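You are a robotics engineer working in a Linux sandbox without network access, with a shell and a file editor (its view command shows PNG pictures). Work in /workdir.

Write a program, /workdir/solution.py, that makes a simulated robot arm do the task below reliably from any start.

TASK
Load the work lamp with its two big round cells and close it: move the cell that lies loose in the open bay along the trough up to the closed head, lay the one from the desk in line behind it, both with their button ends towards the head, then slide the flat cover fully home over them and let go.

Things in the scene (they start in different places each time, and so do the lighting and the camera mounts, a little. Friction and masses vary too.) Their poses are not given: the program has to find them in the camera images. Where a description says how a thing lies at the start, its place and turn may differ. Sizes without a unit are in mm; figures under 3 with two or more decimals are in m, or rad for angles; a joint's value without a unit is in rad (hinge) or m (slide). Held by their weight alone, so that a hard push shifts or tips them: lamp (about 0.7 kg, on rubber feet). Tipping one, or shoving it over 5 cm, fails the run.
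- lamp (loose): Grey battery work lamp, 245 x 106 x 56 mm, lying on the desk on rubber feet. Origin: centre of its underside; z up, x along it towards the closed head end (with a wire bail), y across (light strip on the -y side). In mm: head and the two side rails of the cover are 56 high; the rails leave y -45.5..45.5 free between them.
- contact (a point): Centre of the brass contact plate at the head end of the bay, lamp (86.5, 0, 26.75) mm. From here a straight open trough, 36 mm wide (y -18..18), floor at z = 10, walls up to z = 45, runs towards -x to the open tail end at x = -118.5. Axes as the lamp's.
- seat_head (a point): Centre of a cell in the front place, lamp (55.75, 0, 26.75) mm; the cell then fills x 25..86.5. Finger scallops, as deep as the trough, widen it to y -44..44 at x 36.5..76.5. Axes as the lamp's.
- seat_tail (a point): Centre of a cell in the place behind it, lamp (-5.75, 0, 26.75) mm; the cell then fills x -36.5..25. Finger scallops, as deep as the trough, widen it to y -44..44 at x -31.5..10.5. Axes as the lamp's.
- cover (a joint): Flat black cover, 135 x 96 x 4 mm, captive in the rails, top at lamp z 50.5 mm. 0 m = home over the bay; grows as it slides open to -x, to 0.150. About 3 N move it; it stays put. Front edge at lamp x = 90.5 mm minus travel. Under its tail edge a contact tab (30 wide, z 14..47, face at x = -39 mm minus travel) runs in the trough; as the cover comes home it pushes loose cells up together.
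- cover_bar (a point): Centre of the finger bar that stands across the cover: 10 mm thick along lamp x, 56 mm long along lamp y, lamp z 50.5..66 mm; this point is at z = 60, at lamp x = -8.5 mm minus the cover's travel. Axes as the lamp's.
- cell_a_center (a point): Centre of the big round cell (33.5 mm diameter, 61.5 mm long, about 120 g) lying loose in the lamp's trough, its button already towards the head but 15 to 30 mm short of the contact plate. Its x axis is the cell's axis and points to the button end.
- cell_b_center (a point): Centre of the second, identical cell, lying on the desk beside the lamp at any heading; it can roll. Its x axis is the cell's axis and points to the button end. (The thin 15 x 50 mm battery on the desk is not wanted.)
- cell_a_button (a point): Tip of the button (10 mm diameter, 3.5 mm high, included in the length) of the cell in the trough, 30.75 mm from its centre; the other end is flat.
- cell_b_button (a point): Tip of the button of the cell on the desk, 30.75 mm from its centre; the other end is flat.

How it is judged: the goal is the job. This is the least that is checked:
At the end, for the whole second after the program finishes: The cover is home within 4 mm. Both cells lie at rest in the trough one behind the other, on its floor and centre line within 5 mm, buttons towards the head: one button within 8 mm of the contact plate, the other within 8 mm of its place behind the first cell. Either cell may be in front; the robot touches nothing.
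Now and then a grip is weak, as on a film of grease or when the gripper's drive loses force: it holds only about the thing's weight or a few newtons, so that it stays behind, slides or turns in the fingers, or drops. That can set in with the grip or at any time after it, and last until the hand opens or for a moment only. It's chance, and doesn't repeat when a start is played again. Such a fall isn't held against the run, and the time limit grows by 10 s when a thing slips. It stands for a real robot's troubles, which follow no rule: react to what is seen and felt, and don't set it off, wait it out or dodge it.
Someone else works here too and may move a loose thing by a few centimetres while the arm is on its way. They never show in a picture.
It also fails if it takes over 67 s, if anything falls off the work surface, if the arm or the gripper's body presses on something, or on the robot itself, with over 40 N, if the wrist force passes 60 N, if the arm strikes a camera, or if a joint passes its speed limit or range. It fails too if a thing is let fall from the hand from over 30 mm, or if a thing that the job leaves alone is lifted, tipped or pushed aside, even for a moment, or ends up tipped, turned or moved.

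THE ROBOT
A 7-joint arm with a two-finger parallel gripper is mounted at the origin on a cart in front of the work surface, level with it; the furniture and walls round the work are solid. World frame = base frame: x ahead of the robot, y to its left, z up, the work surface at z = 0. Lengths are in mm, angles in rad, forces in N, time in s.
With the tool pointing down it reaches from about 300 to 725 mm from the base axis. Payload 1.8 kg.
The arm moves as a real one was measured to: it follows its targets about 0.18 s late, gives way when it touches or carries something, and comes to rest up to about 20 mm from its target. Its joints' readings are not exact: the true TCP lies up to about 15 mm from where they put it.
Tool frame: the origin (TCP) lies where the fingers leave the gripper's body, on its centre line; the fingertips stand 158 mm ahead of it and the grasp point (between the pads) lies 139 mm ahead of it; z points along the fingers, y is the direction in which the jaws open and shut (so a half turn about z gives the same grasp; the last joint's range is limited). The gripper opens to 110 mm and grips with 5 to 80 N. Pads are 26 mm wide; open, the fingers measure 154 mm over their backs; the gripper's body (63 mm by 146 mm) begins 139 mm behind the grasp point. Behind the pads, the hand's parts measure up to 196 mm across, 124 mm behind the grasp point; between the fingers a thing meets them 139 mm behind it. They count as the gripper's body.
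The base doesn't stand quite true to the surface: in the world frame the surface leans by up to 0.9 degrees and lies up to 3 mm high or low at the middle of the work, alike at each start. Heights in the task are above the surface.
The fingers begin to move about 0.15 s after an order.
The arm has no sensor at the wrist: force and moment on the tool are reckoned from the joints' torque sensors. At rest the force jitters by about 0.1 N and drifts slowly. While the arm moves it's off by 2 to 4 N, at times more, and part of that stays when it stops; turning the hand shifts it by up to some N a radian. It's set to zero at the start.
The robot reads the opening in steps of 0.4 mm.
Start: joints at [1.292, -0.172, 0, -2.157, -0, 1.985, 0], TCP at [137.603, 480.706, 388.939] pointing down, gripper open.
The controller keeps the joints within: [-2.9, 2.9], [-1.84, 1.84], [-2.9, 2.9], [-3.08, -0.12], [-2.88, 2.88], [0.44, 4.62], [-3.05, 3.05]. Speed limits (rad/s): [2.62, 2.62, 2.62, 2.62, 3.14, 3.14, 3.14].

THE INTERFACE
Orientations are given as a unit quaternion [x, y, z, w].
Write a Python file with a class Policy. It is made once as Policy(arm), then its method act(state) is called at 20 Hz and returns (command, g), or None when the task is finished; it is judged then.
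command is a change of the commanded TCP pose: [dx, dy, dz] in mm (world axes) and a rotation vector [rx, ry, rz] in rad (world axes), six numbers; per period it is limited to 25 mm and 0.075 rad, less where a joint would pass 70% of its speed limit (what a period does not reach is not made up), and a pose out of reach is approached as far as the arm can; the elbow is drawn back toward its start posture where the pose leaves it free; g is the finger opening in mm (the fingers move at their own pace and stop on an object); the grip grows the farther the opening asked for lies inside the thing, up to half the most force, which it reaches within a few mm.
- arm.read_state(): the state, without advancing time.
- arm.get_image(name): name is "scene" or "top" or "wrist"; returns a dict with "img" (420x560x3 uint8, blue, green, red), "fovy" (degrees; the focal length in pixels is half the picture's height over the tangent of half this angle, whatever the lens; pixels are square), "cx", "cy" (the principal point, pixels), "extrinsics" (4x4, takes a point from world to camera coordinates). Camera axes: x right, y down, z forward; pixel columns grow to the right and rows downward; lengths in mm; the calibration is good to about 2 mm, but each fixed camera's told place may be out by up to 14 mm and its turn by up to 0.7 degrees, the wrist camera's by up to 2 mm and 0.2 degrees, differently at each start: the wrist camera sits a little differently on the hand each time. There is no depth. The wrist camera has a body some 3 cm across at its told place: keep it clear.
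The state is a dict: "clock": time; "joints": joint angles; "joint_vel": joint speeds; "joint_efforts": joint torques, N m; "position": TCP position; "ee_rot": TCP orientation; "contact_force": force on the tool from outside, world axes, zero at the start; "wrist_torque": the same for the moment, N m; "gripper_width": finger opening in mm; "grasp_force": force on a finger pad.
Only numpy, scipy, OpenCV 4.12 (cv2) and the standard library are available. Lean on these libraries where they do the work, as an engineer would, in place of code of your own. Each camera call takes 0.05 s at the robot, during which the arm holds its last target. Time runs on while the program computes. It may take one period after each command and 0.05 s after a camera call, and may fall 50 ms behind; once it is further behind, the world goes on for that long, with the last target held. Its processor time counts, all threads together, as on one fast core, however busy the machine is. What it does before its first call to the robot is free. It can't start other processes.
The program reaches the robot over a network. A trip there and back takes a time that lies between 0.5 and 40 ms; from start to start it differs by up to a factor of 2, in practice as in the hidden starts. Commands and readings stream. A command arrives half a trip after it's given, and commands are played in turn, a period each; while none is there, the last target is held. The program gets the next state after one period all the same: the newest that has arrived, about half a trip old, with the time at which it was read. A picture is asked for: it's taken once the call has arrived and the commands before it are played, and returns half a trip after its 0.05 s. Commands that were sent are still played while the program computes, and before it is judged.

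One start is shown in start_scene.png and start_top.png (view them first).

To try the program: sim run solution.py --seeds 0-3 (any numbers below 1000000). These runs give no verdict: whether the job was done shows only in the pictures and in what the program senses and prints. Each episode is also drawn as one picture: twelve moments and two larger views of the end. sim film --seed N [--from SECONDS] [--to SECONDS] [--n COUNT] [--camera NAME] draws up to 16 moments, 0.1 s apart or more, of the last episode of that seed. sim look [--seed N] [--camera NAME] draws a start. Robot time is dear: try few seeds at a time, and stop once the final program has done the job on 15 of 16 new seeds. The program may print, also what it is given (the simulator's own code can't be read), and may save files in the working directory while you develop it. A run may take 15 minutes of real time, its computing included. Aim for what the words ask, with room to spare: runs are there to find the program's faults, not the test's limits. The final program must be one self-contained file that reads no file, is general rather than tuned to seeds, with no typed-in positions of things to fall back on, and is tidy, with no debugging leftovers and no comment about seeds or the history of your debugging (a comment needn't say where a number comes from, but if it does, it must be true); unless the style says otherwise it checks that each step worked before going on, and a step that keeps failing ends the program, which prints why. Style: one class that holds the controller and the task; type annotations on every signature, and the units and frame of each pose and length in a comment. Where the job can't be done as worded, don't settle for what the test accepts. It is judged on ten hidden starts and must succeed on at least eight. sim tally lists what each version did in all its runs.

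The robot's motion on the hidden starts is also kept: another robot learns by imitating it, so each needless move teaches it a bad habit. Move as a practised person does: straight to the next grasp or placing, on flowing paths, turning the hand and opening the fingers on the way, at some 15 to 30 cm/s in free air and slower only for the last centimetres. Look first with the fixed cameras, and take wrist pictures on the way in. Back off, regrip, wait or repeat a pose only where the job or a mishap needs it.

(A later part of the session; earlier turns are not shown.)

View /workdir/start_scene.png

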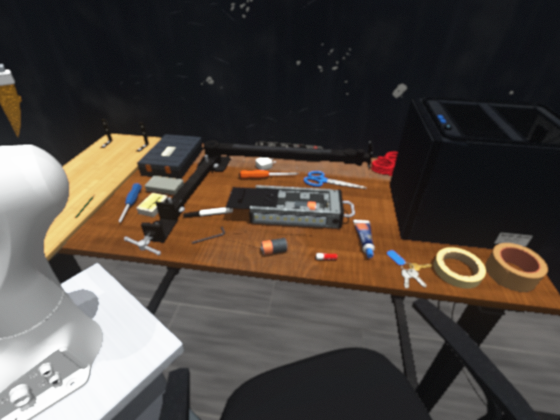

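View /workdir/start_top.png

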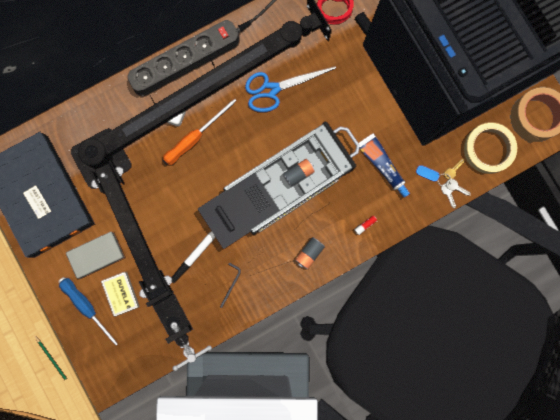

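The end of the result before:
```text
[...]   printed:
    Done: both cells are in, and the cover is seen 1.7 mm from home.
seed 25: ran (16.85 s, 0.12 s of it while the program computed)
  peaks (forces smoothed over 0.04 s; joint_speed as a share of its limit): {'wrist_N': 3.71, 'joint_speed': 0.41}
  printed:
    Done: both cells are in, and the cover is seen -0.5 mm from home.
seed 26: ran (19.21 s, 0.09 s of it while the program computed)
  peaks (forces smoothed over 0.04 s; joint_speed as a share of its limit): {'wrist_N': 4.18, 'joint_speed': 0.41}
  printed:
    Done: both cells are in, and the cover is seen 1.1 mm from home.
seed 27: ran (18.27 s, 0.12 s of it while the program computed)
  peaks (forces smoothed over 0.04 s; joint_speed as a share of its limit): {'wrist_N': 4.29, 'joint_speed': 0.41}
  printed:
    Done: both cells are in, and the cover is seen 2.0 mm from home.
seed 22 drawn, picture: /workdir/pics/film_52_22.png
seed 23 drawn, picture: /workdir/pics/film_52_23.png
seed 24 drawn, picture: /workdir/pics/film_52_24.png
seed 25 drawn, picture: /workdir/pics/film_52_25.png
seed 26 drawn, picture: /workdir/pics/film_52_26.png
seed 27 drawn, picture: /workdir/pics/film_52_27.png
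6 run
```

```bash
cd /workdir && sim run solution.py --seeds 28-32; sim film --seed 24 --from 11.5 --to 18.8 --n 8 --camera wrist
```

```text
seed 28: ran (17.72 s, 0.12 s of it while the program computed)
  peaks (forces smoothed over 0.04 s; joint_speed as a share of its limit): {'wrist_N': 4.15, 'joint_speed': 0.48}
  printed:
    Done: both cells are in, and the cover is seen -0.6 mm from home.
seed 29: ran (18.55 s, 0.11 s of it while the program computed)
  peaks (forces smoothed over 0.04 s; joint_speed as a share of its limit): {'wrist_N': 5.2, 'joint_speed': 0.42}
  printed:
    Done: both cells are in, and the cover is seen 0.7 mm from home.
seed 30: ran (19.15 s, 0.13 s of it while the program computed)
  peaks (forces smoothed over 0.04 s; joint_speed as a share of its limit): {'wrist_N': 4.19, 'joint_speed': 0.47}
  printed:
    Done: both cells are in, and the cover is seen 0.1 mm from home.
seed 31: ran (16.93 s, 0.16 s of it while the program computed)
  peaks (forces smoothed over 0.04 s; joint_speed as a share of its limit): {'wrist_N': 3.9, 'joint_speed': 0.5}
  printed:
    Done: both cells are in, and the cover is seen -0.2 mm from home.
seed 32: ran (18.52 s, 0.11 s of it while the program computed)
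  peaks (forces smoothed over 0.04 s; joint_speed as a share of its limit): {'wrist_N': 3.76, 'joint_speed': 0.47}
  printed:
    Done: both cells are in, and the cover is seen 0.1 mm from home.
seed 28 drawn, picture: /workdir/pics/film_57_28.png
seed 29 drawn, picture: /workdir/pics/film_57_29.png
seed 30 drawn, picture: /workdir/pics/film_57_30.png
seed 31 drawn, picture: /workdir/pics/film_57_31.png
seed 32 drawn, picture: /workdir/pics/film_57_32.png
5 run
picture: /workdir/pics/part_0_24.png
```

View /workdir/pics/part_0_24.png

```bash
cd /workdir && sim run solution.py --seeds 33-37
```

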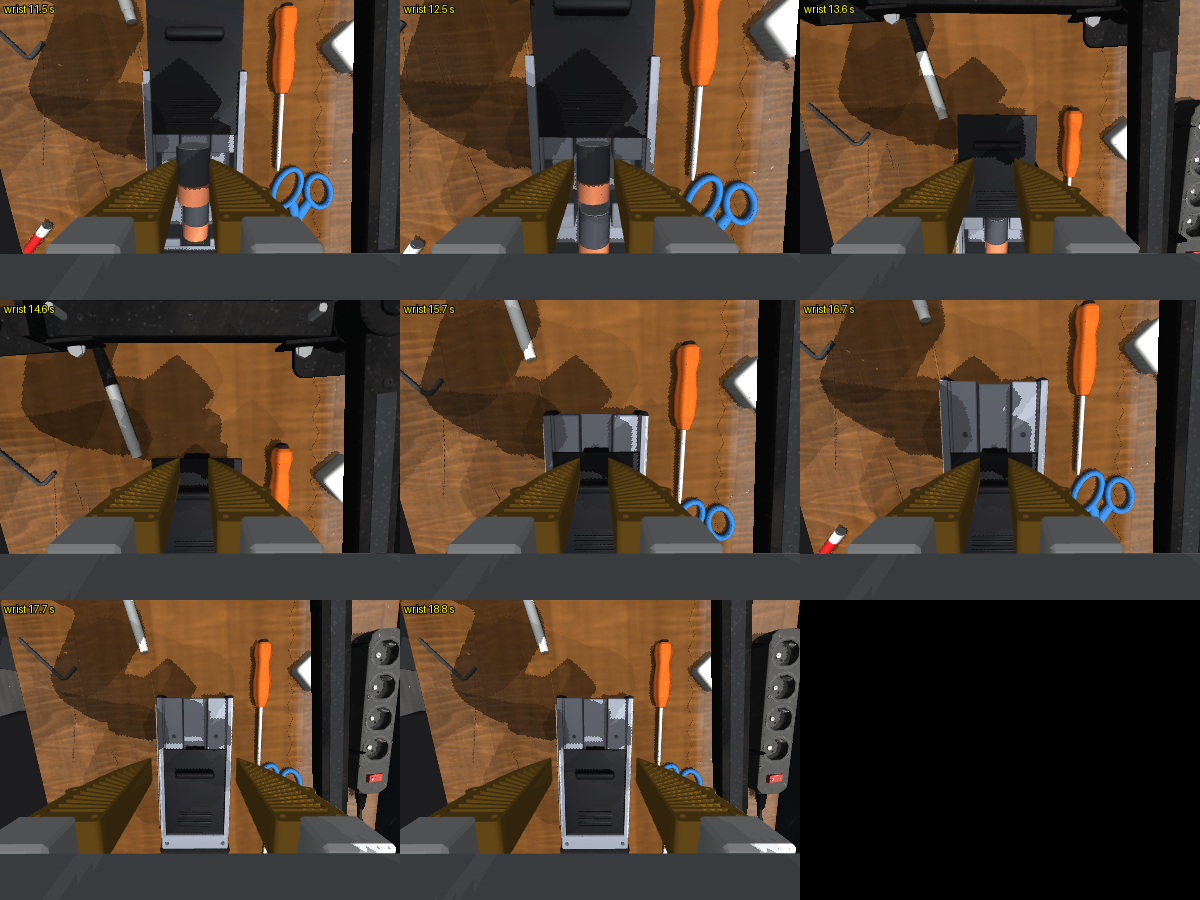

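```text
seed 33: ran (17.4 s, 0.12 s of it while the program computed)
  peaks (forces smoothed over 0.04 s; joint_speed as a share of its limit): {'wrist_N': 8.61, 'joint_speed': 0.51}
  printed:
    Done: both cells are in, and the cover is seen 1.7 mm from home.
seed 34: ran (17.07 s, 0.13 s of it while the program computed)
  peaks (forces smoothed over 0.04 s; joint_speed as a share of its limit): {'wrist_N': 4.82, 'joint_speed': 0.54}
  printed:
    Done: both cells are in, and the cover is seen -0.5 mm from home.
seed 35: ran (18.17 s, 0.12 s of it while the program computed)
  peaks (forces smoothed over 0.04 s; joint_speed as a share of its limit): {'wrist_N': 7.12, 'joint_speed': 0.4}
  printed:
    Done: both cells are in, and the cover is seen 0.4 mm from home.
seed 36: ran (16.44 s, 0.14 s of it while the program computed)
  peaks (forces smoothed over 0.04 s; joint_speed as a share of its limit): {'wrist_N': 3.97, 'joint_speed': 0.47}
  printed:
    Done: both cells are in, and the cover is seen -0.2 mm from home.
seed 37: ran (17.55 s, 0.11 s of it while the program computed)
  peaks (forces smoothed over 0.04 s; joint_speed as a share of its limit): {'wrist_N': 3.78, 'joint_speed': 0.42}
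  printed:
    Done: both cells are in, and the cover is seen -0.7 mm from home.
seed 33 drawn, picture: /workdir/pics/film_62_33.png
seed 34 drawn, picture: /workdir/pics/film_62_34.png
seed 35 drawn, picture: /workdir/pics/film_62_35.png
seed 36 drawn, picture: /workdir/pics/film_62_36.png
seed 37 drawn, picture: /workdir/pics/film_62_37.png
5 run
```

```bash
cd /workdir && python3 - <<'EOF'
import cv2,glob,numpy as np
o=[]
for s in range(22,38):
    im=cv2.imread(sorted(glob.glob('pics/film_*_%d.png'%s))[-1])[675:1060,100:500].copy(); cv2.putText(im,str(s),(5,375),0,.8,(0,255,255),2); o.append(im)
cv2.imwrite('m.png',np.vstack([np.hstack(o[i:i+4]) for i in range(0,16,4)]))
EOF
sim tally | tail -14; grep -nE "open\(|pickle|seed|debug" solution.py; wc -l solution.py
```

View /workdir/m.png

```text
versions 1-8: 27 runs
version 9, fault.py: 2 runs, on seeds 12-13; peak wrist force 8 N, highest fall 35 mm, largest shift of a thing to be left alone 0 mm
version 10, fault.py: 1 runs, on seeds 13; peak wrist force 3 N, highest fall 0 mm, largest shift of a thing to be left alone 0 mm
version 11, fault.py: 2 runs, on seeds 10-11; peak wrist force 3 N, highest fall 0 mm, largest shift of a thing to be left alone 0 mm
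version 12, fault.py: 1 runs, on seeds 13; peak wrist force 8 N, highest fall 6 mm, largest shift of a thing to be left alone 0 mm
version 13, fault.py: 1 runs, on seeds 10; peak wrist force 4 N, highest fall 7 mm, largest shift of a thing to be left alone 0 mm
version 14, fault.py: 1 runs, on seeds 14; peak wrist force 5 N, highest fall 26 mm, largest shift of a thing to be left alone 0 mm
version 15, fault.py: 1 runs, on seeds 15; peak wrist force 5 N, highest fall 0 mm, largest shift of a thing to be left alone 25 mm
version 16, fault.py: 2 runs, on seeds 16-17; peak wrist force 9 N, highest fall 0 mm, largest shift of a thing to be left alone 0 mm
version 17, dev.py: 3 runs, on seeds 16,18-19; peak wrist force 7 N, highest fall 0 mm, largest shift of a thing to be left alone 0 mm
version 18, dev.py: 2 runs, on seeds 16,19; peak wrist force 7 N, highest fall 0 mm, largest shift of a thing to be left alone 0 mm
version 19, dev.py: 3 runs, on seeds 16,20-21; peak wrist force 7 N, highest fall 0 mm, largest shift of a thing to be left alone 17 mm
version 20, solution.py as it stands: 16 runs, on seeds 22-37; peak wrist force 9 N, highest fall 1 mm, largest shift of a thing to be left alone 6 mm
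1121 solution.py
```

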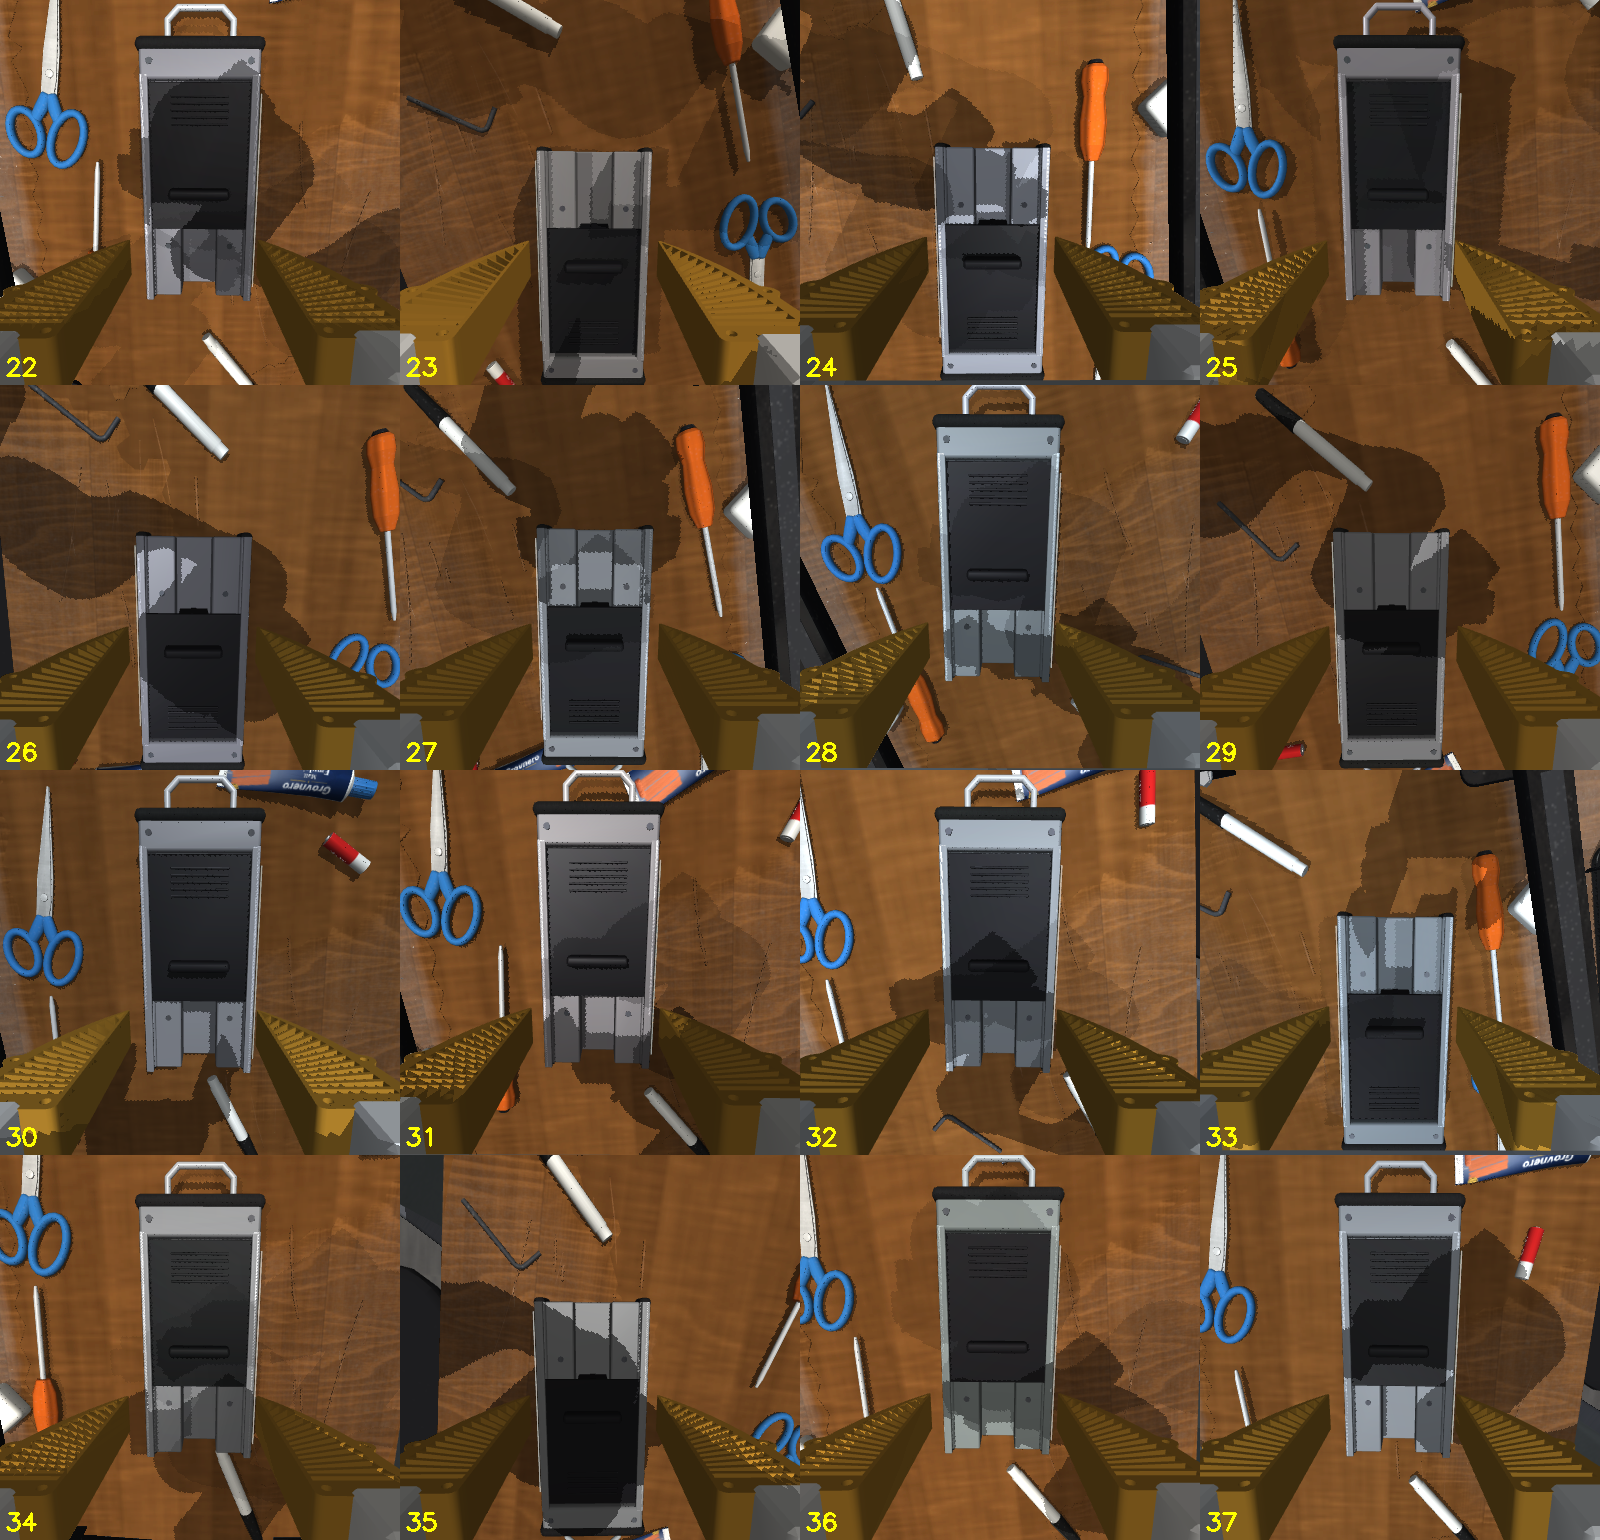

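```bash
cd /workdir && for s in 15 20 21; do sim film --seed $s --from 0 --to 40 --n 4 --camera top; done; sim film --help | head -20
```

```text
picture: /workdir/pics/part_1_15.png
picture: /workdir/pics/part_2_20.png
picture: /workdir/pics/part_3_21.png
usage: sim film [-h] [--seed SEED] [--from START] [--to STOP] [--n N]
                [--camera CAMERA]

options:
  -h, --help       show this help message and exit
  --seed SEED
  --from START
  --to STOP
  --n N
  --camera CAMERA
```

```bash
cd /workdir && python3 - <<'EOF'
import cv2,numpy as np
o=[]
for f in ('part_1_15','part_2_20','part_3_21'):
    im=cv2.imread('pics/%s.png'%f); print(im.shape)
    h,w=300,400
    a=im[:h,:w]; b=im[h:2*h,:w] if im.shape[1]==1200 else im[-h:,-w:]
    o.append(cv2.resize(np.hstack([a,b,cv2.absdiff(a,b)*1]),None,fx=1.6,fy=1.6))
cv2.imwrite('m.png',np.vstack(o))
EOF
```

View /workdir/m.png

```text
(900, 1200, 3)
(900, 1200, 3)
(900, 1200, 3)
```

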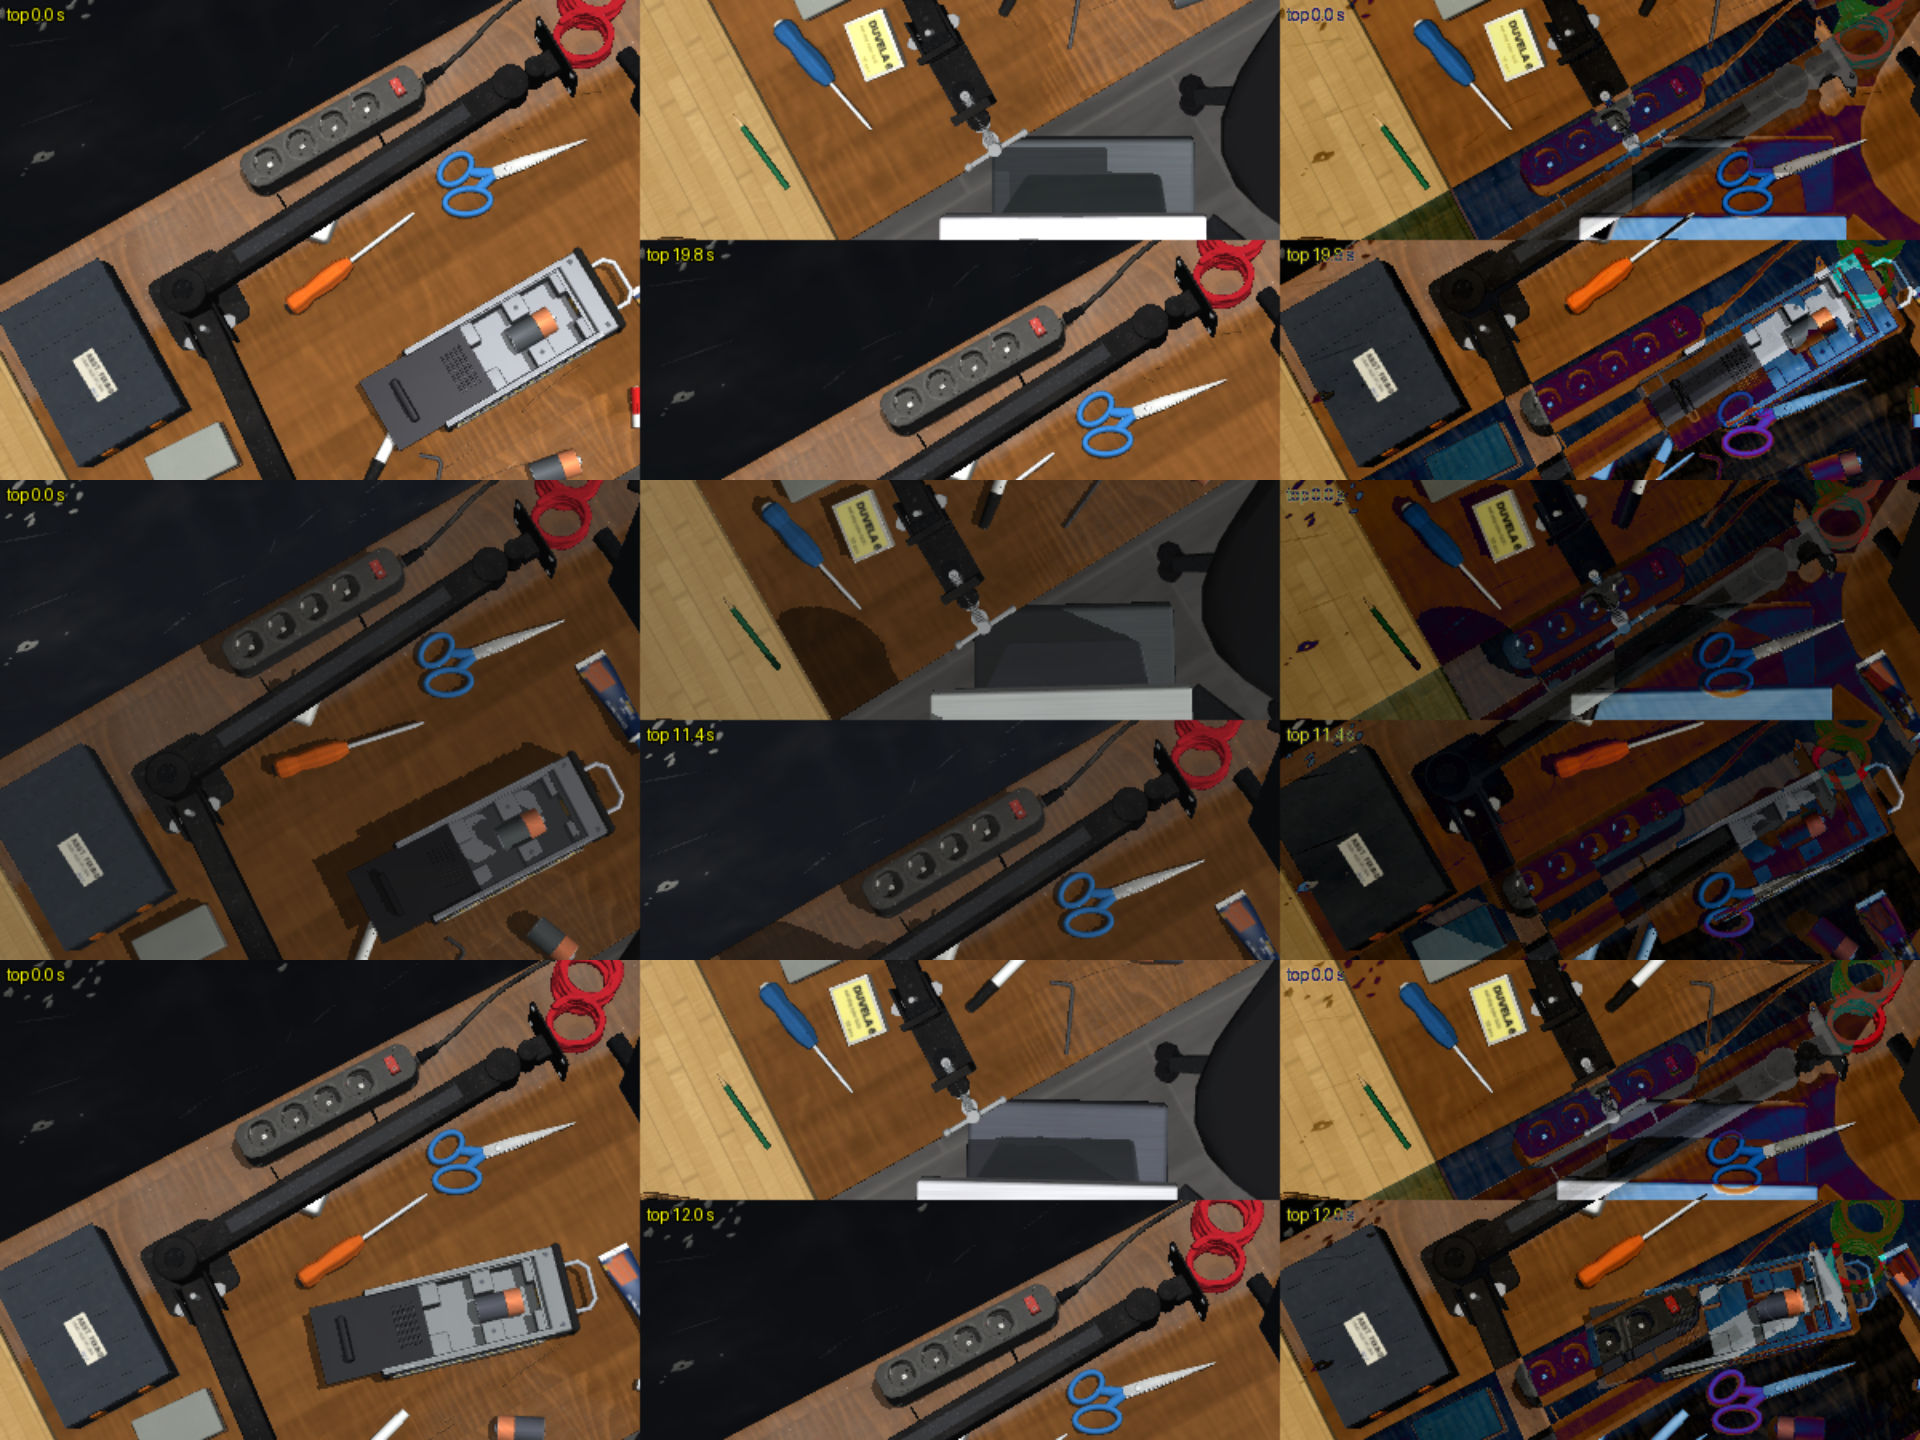

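```bash
cd /workdir && python3 - <<'EOF'
import cv2,numpy as np
o=[]
for f in ('part_1_15','part_2_20','part_3_21'):
    im=cv2.imread('pics/%s.png'%f)
    a=im[:450,:600]; b=im[450:,600:]
    o.append(cv2.resize(np.hstack([x[90:410,170:580] for x in (a,b,cv2.absdiff(a,b)*2)]),None,fx=1.55,fy=1.55))
cv2.imwrite('m.png',np.vstack(o))
EOF
```

View /workdir/m.png

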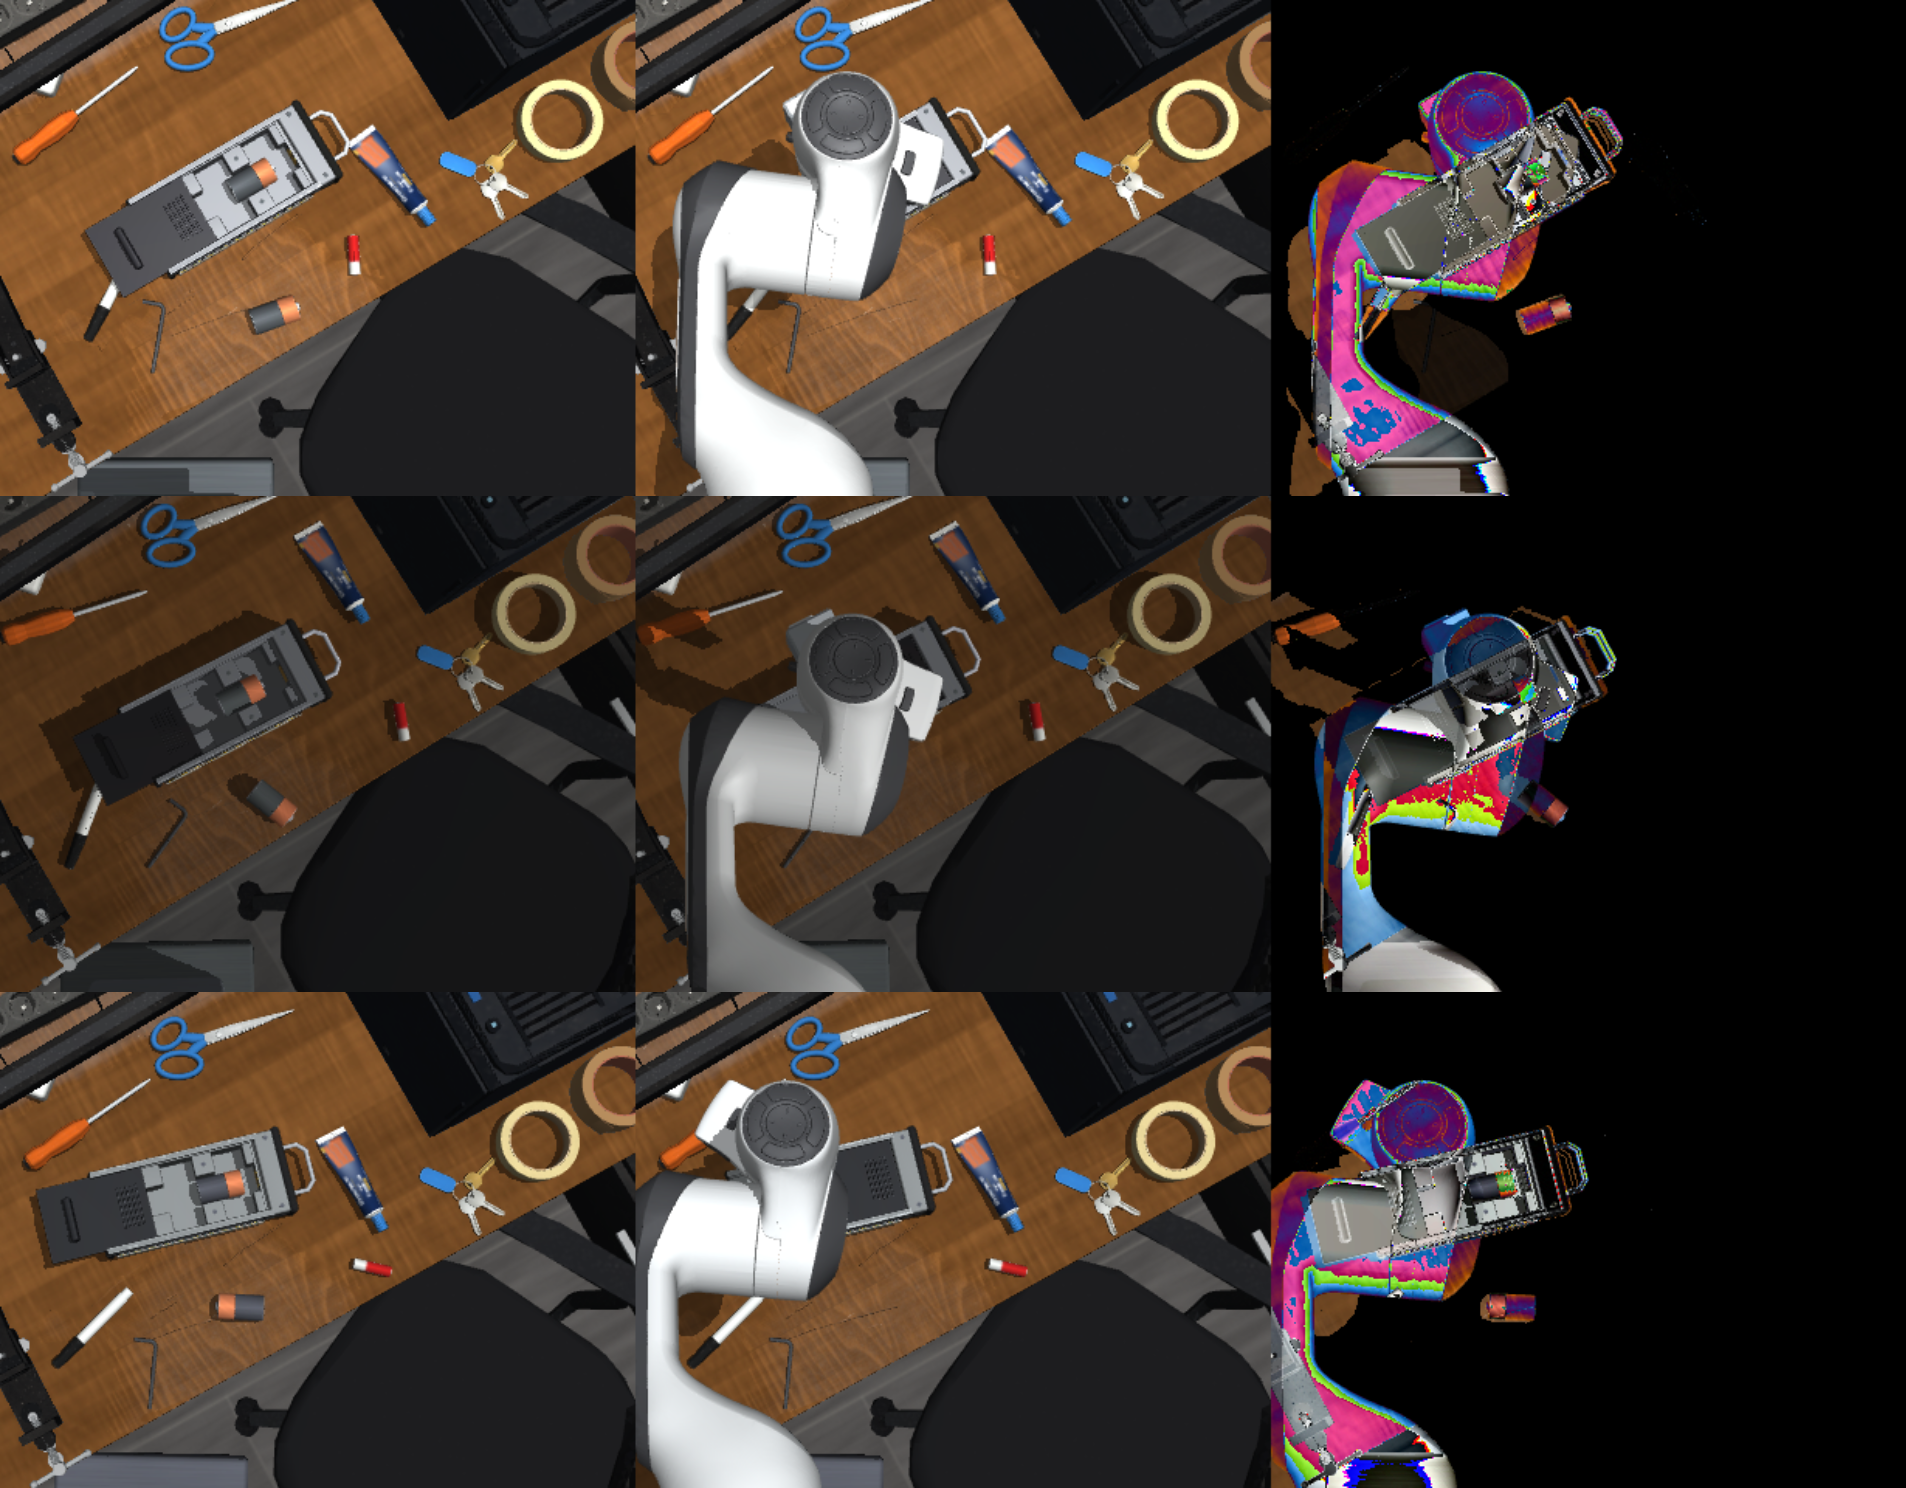

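```bash
cd /workdir && sim film --seed 20 --from 11.6 --to 14.6 --n 9 --camera scene; sim film --seed 20 --from 11.6 --to 17 --n 9 --camera wrist;  sim film --seed 15 --from 23.5 --to 29 --n 9 --camera wrist
```

```text
picture: /workdir/pics/part_4_20.png
picture: /workdir/pics/part_5_20.png
picture: /workdir/pics/part_6_15.png
```

View /workdir/pics/part_4_20.png

View /workdir/pics/part_6_15.png

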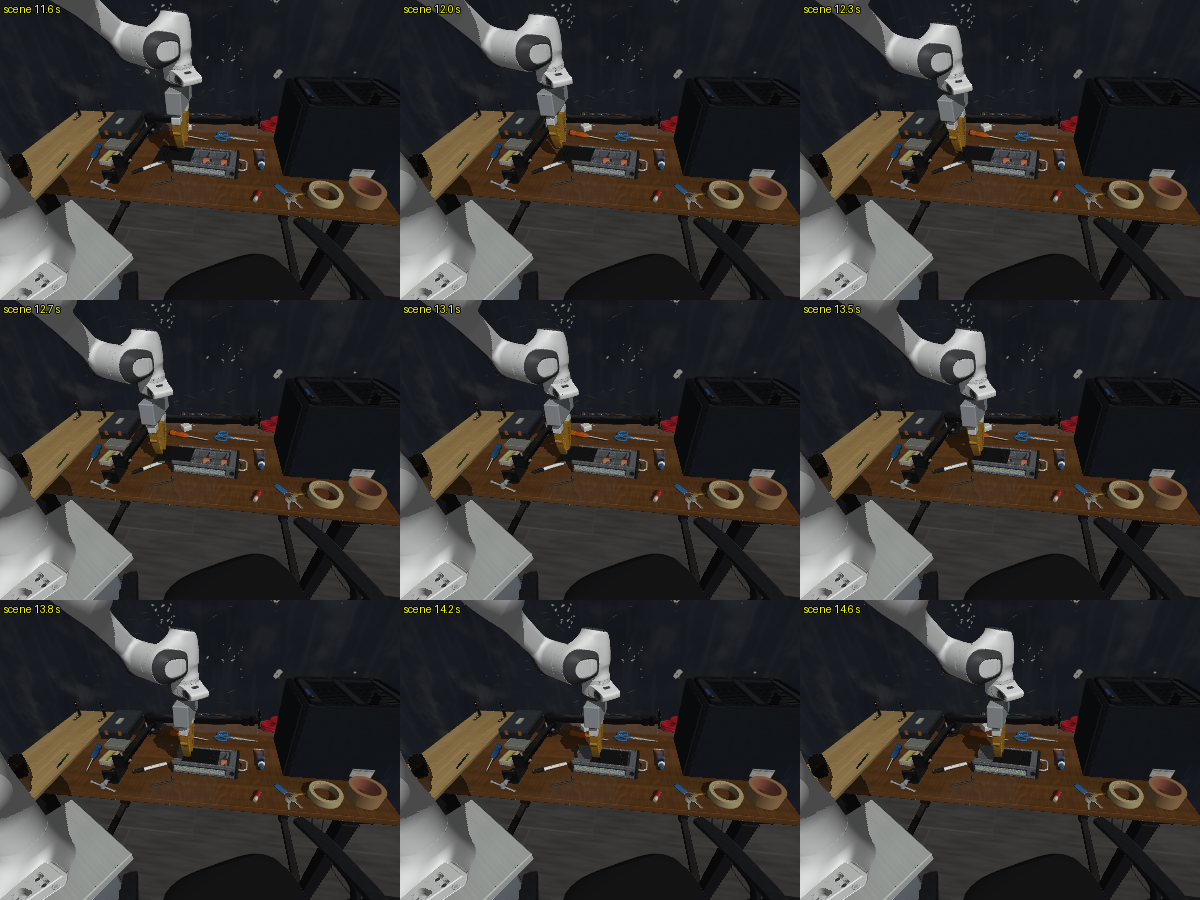

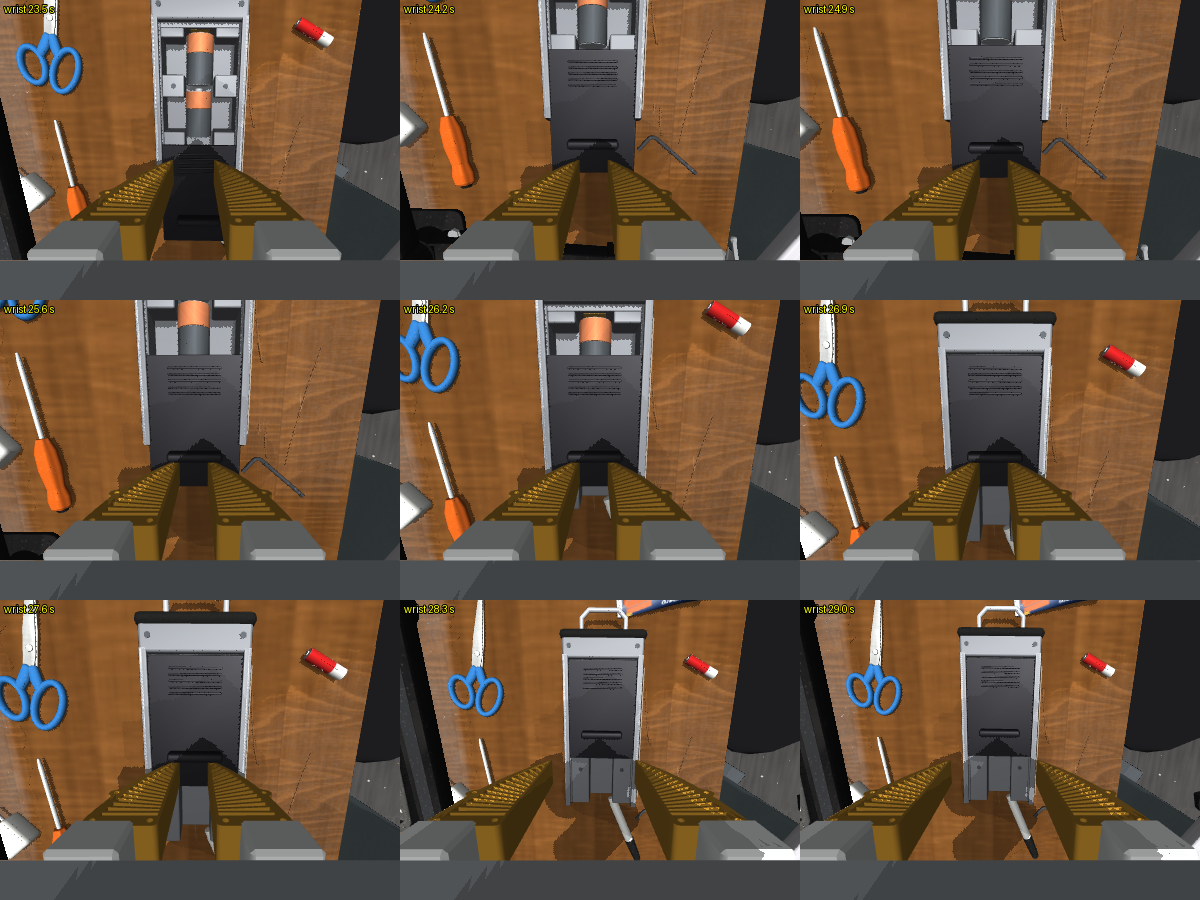

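```bash
cd /workdir && mkdir -p cmp && for s in 15 20 $(seq 22 37); do p=$(sim film --seed $s --from 0 --to 40 --n 2 --camera scene | awk '{print $2}'); cp $p cmp/$s.png; done; python3 -c "
import cv2;print(cv2.imread('cmp/22.png').shape)"; sim tally | tail -2
```

View /workdir/cmp/20.png

```text
(450, 1200, 3)
version 19, dev.py: 3 runs, on seeds 16,20-21; peak wrist force 7 N, highest fall 0 mm, largest shift of a thing to be left alone 17 mm
version 20, solution.py as it stands: 16 runs, on seeds 22-37; peak wrist force 9 N, highest fall 1 mm, largest shift of a thing to be left alone 6 mm
```

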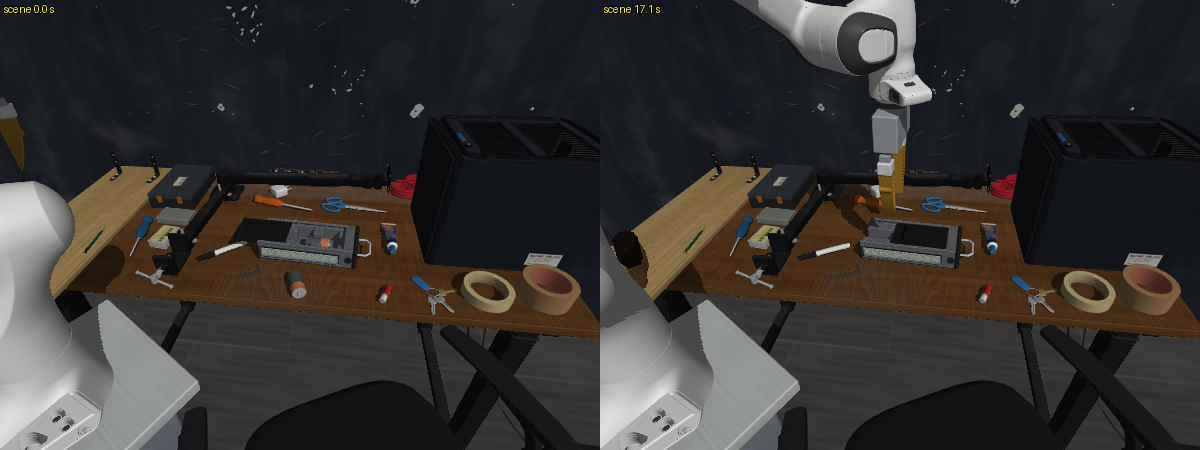

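```bash
cd /workdir && python3 - <<'EOF'
import cv2,numpy as np
o=[]
for s in [15,20,*range(22,38)]:
    im=cv2.imread('cmp/%d.png'%s); a,b=[cv2.cvtColor(x,cv2.COLOR_BGR2GRAY).astype(float) for x in (im[:,:600],im[:,600:])]
    k=110/np.percentile(a[200:310,170:420],80)
    c=np.clip(np.dstack([b,b,a])*k,0,255).astype(np.uint8)[200:310,170:420]
    c=cv2.resize(c,None,fx=2.55,fy=2.55,interpolation=cv2.INTER_CUBIC); cv2.putText(c,str(s),(5,25),0,.8,(0,255,255),2); o.append(c)
cv2.imwrite('m.png',np.vstack([np.hstack(o[i:i+3]) for i in range(0,18,3)]))
EOF
```

View /workdir/m.png

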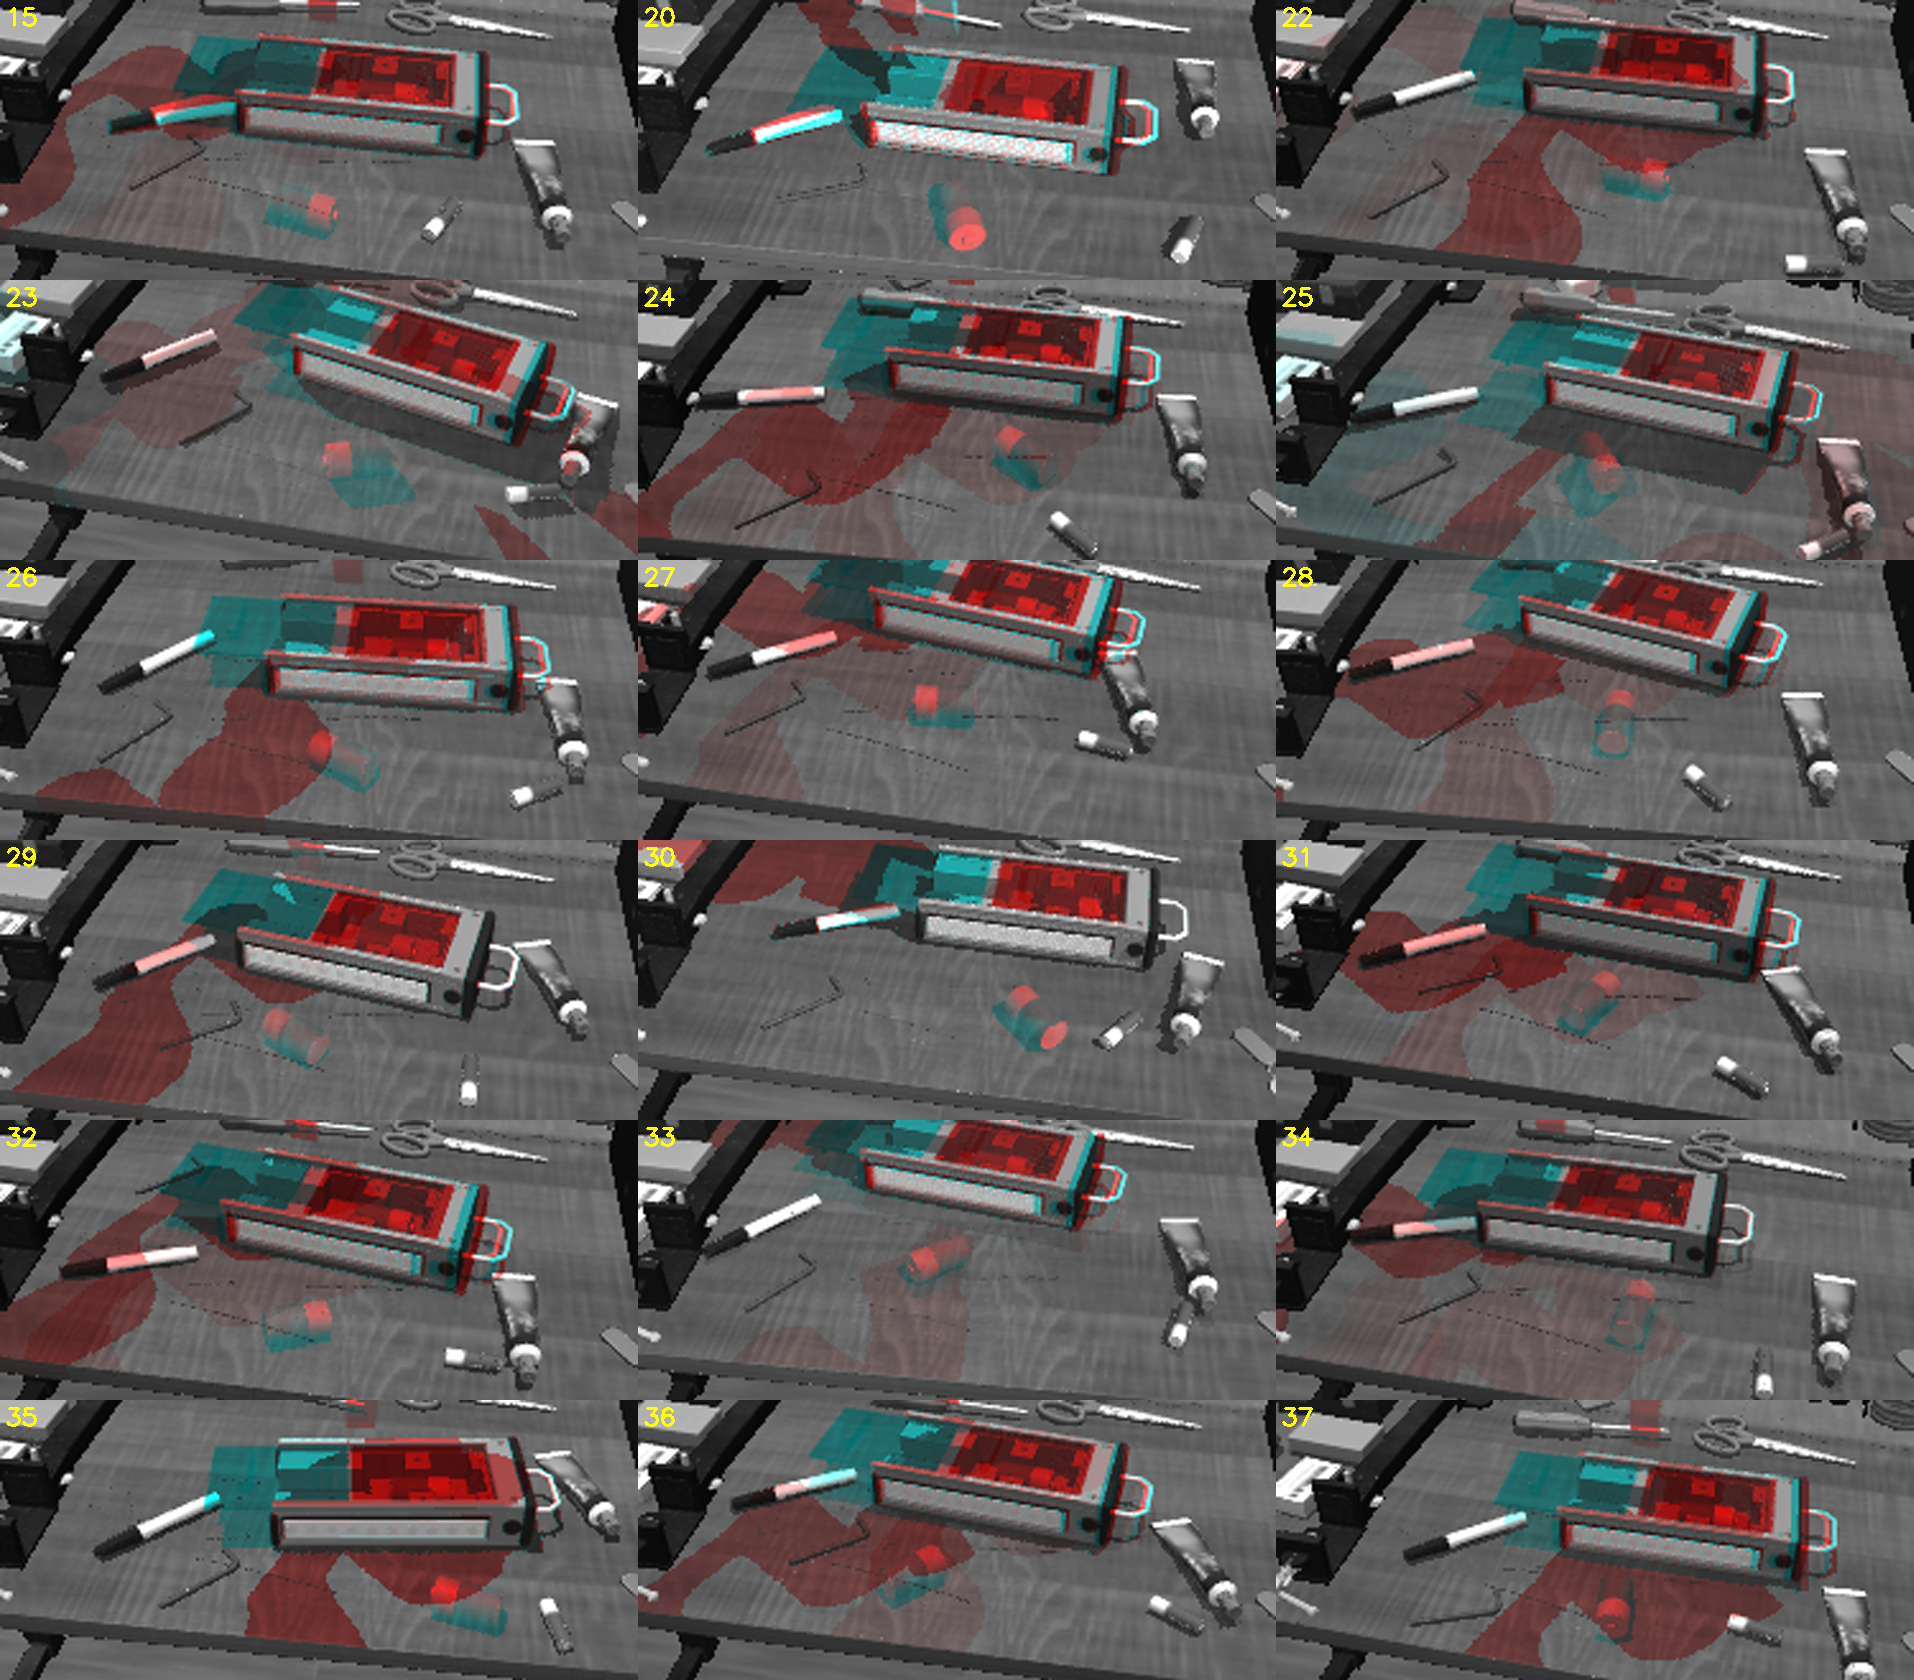

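```bash
cd /workdir && python3 - <<'EOF'
import cv2,numpy as np
# (seed, centre in the overlay tile)
o=[]
for s,(u,v) in [(30,(200,80)),(34,(140,108)),(23,(585,150)),(27,(490,135)),(26,(562,160)),(35,(575,90))]:
    im=cv2.imread('cmp/%d.png'%s); x,y=int(170+u/2.55),int(200+v/2.55)
    a,b=[p[y-22:y+22,x-34:x+34].astype(float) for p in (im[:,:600],im[:,600:])]
    k=200/np.percentile(a,97)
    t=np.hstack([cv2.resize(np.clip(p*k,0,255).astype(np.uint8),None,fx=4.6,fy=4.6,interpolation=cv2.INTER_CUBIC) for p in (a,b,np.abs(a-b)*2)])
    cv2.putText(t,str(s),(5,25),0,.8,(0,255,255),2); o.append(t)
cv2.imwrite('m.png',np.vstack([np.hstack(o[i:i+2]) for i in range(0,6,2)]))
EOF
```

View /workdir/m.png

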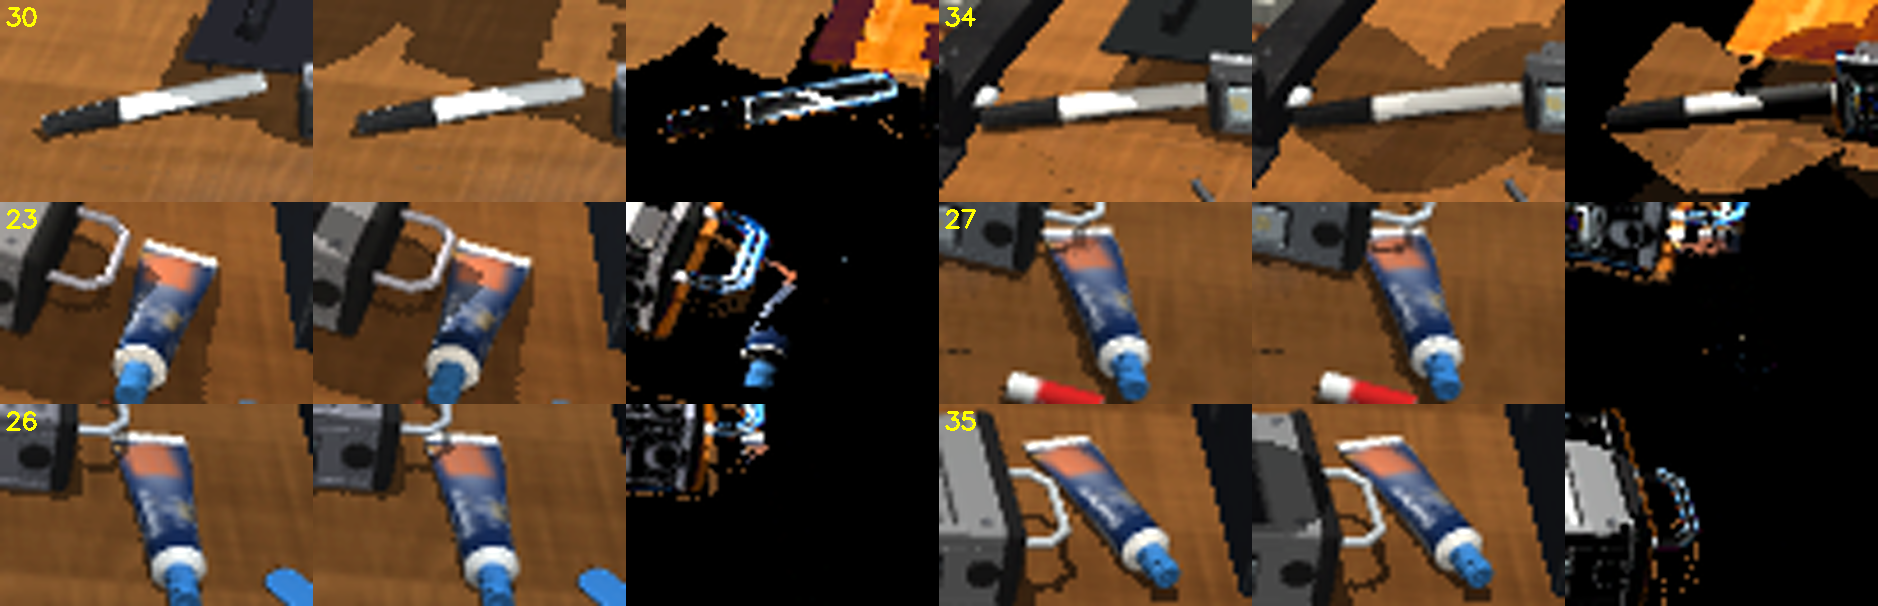

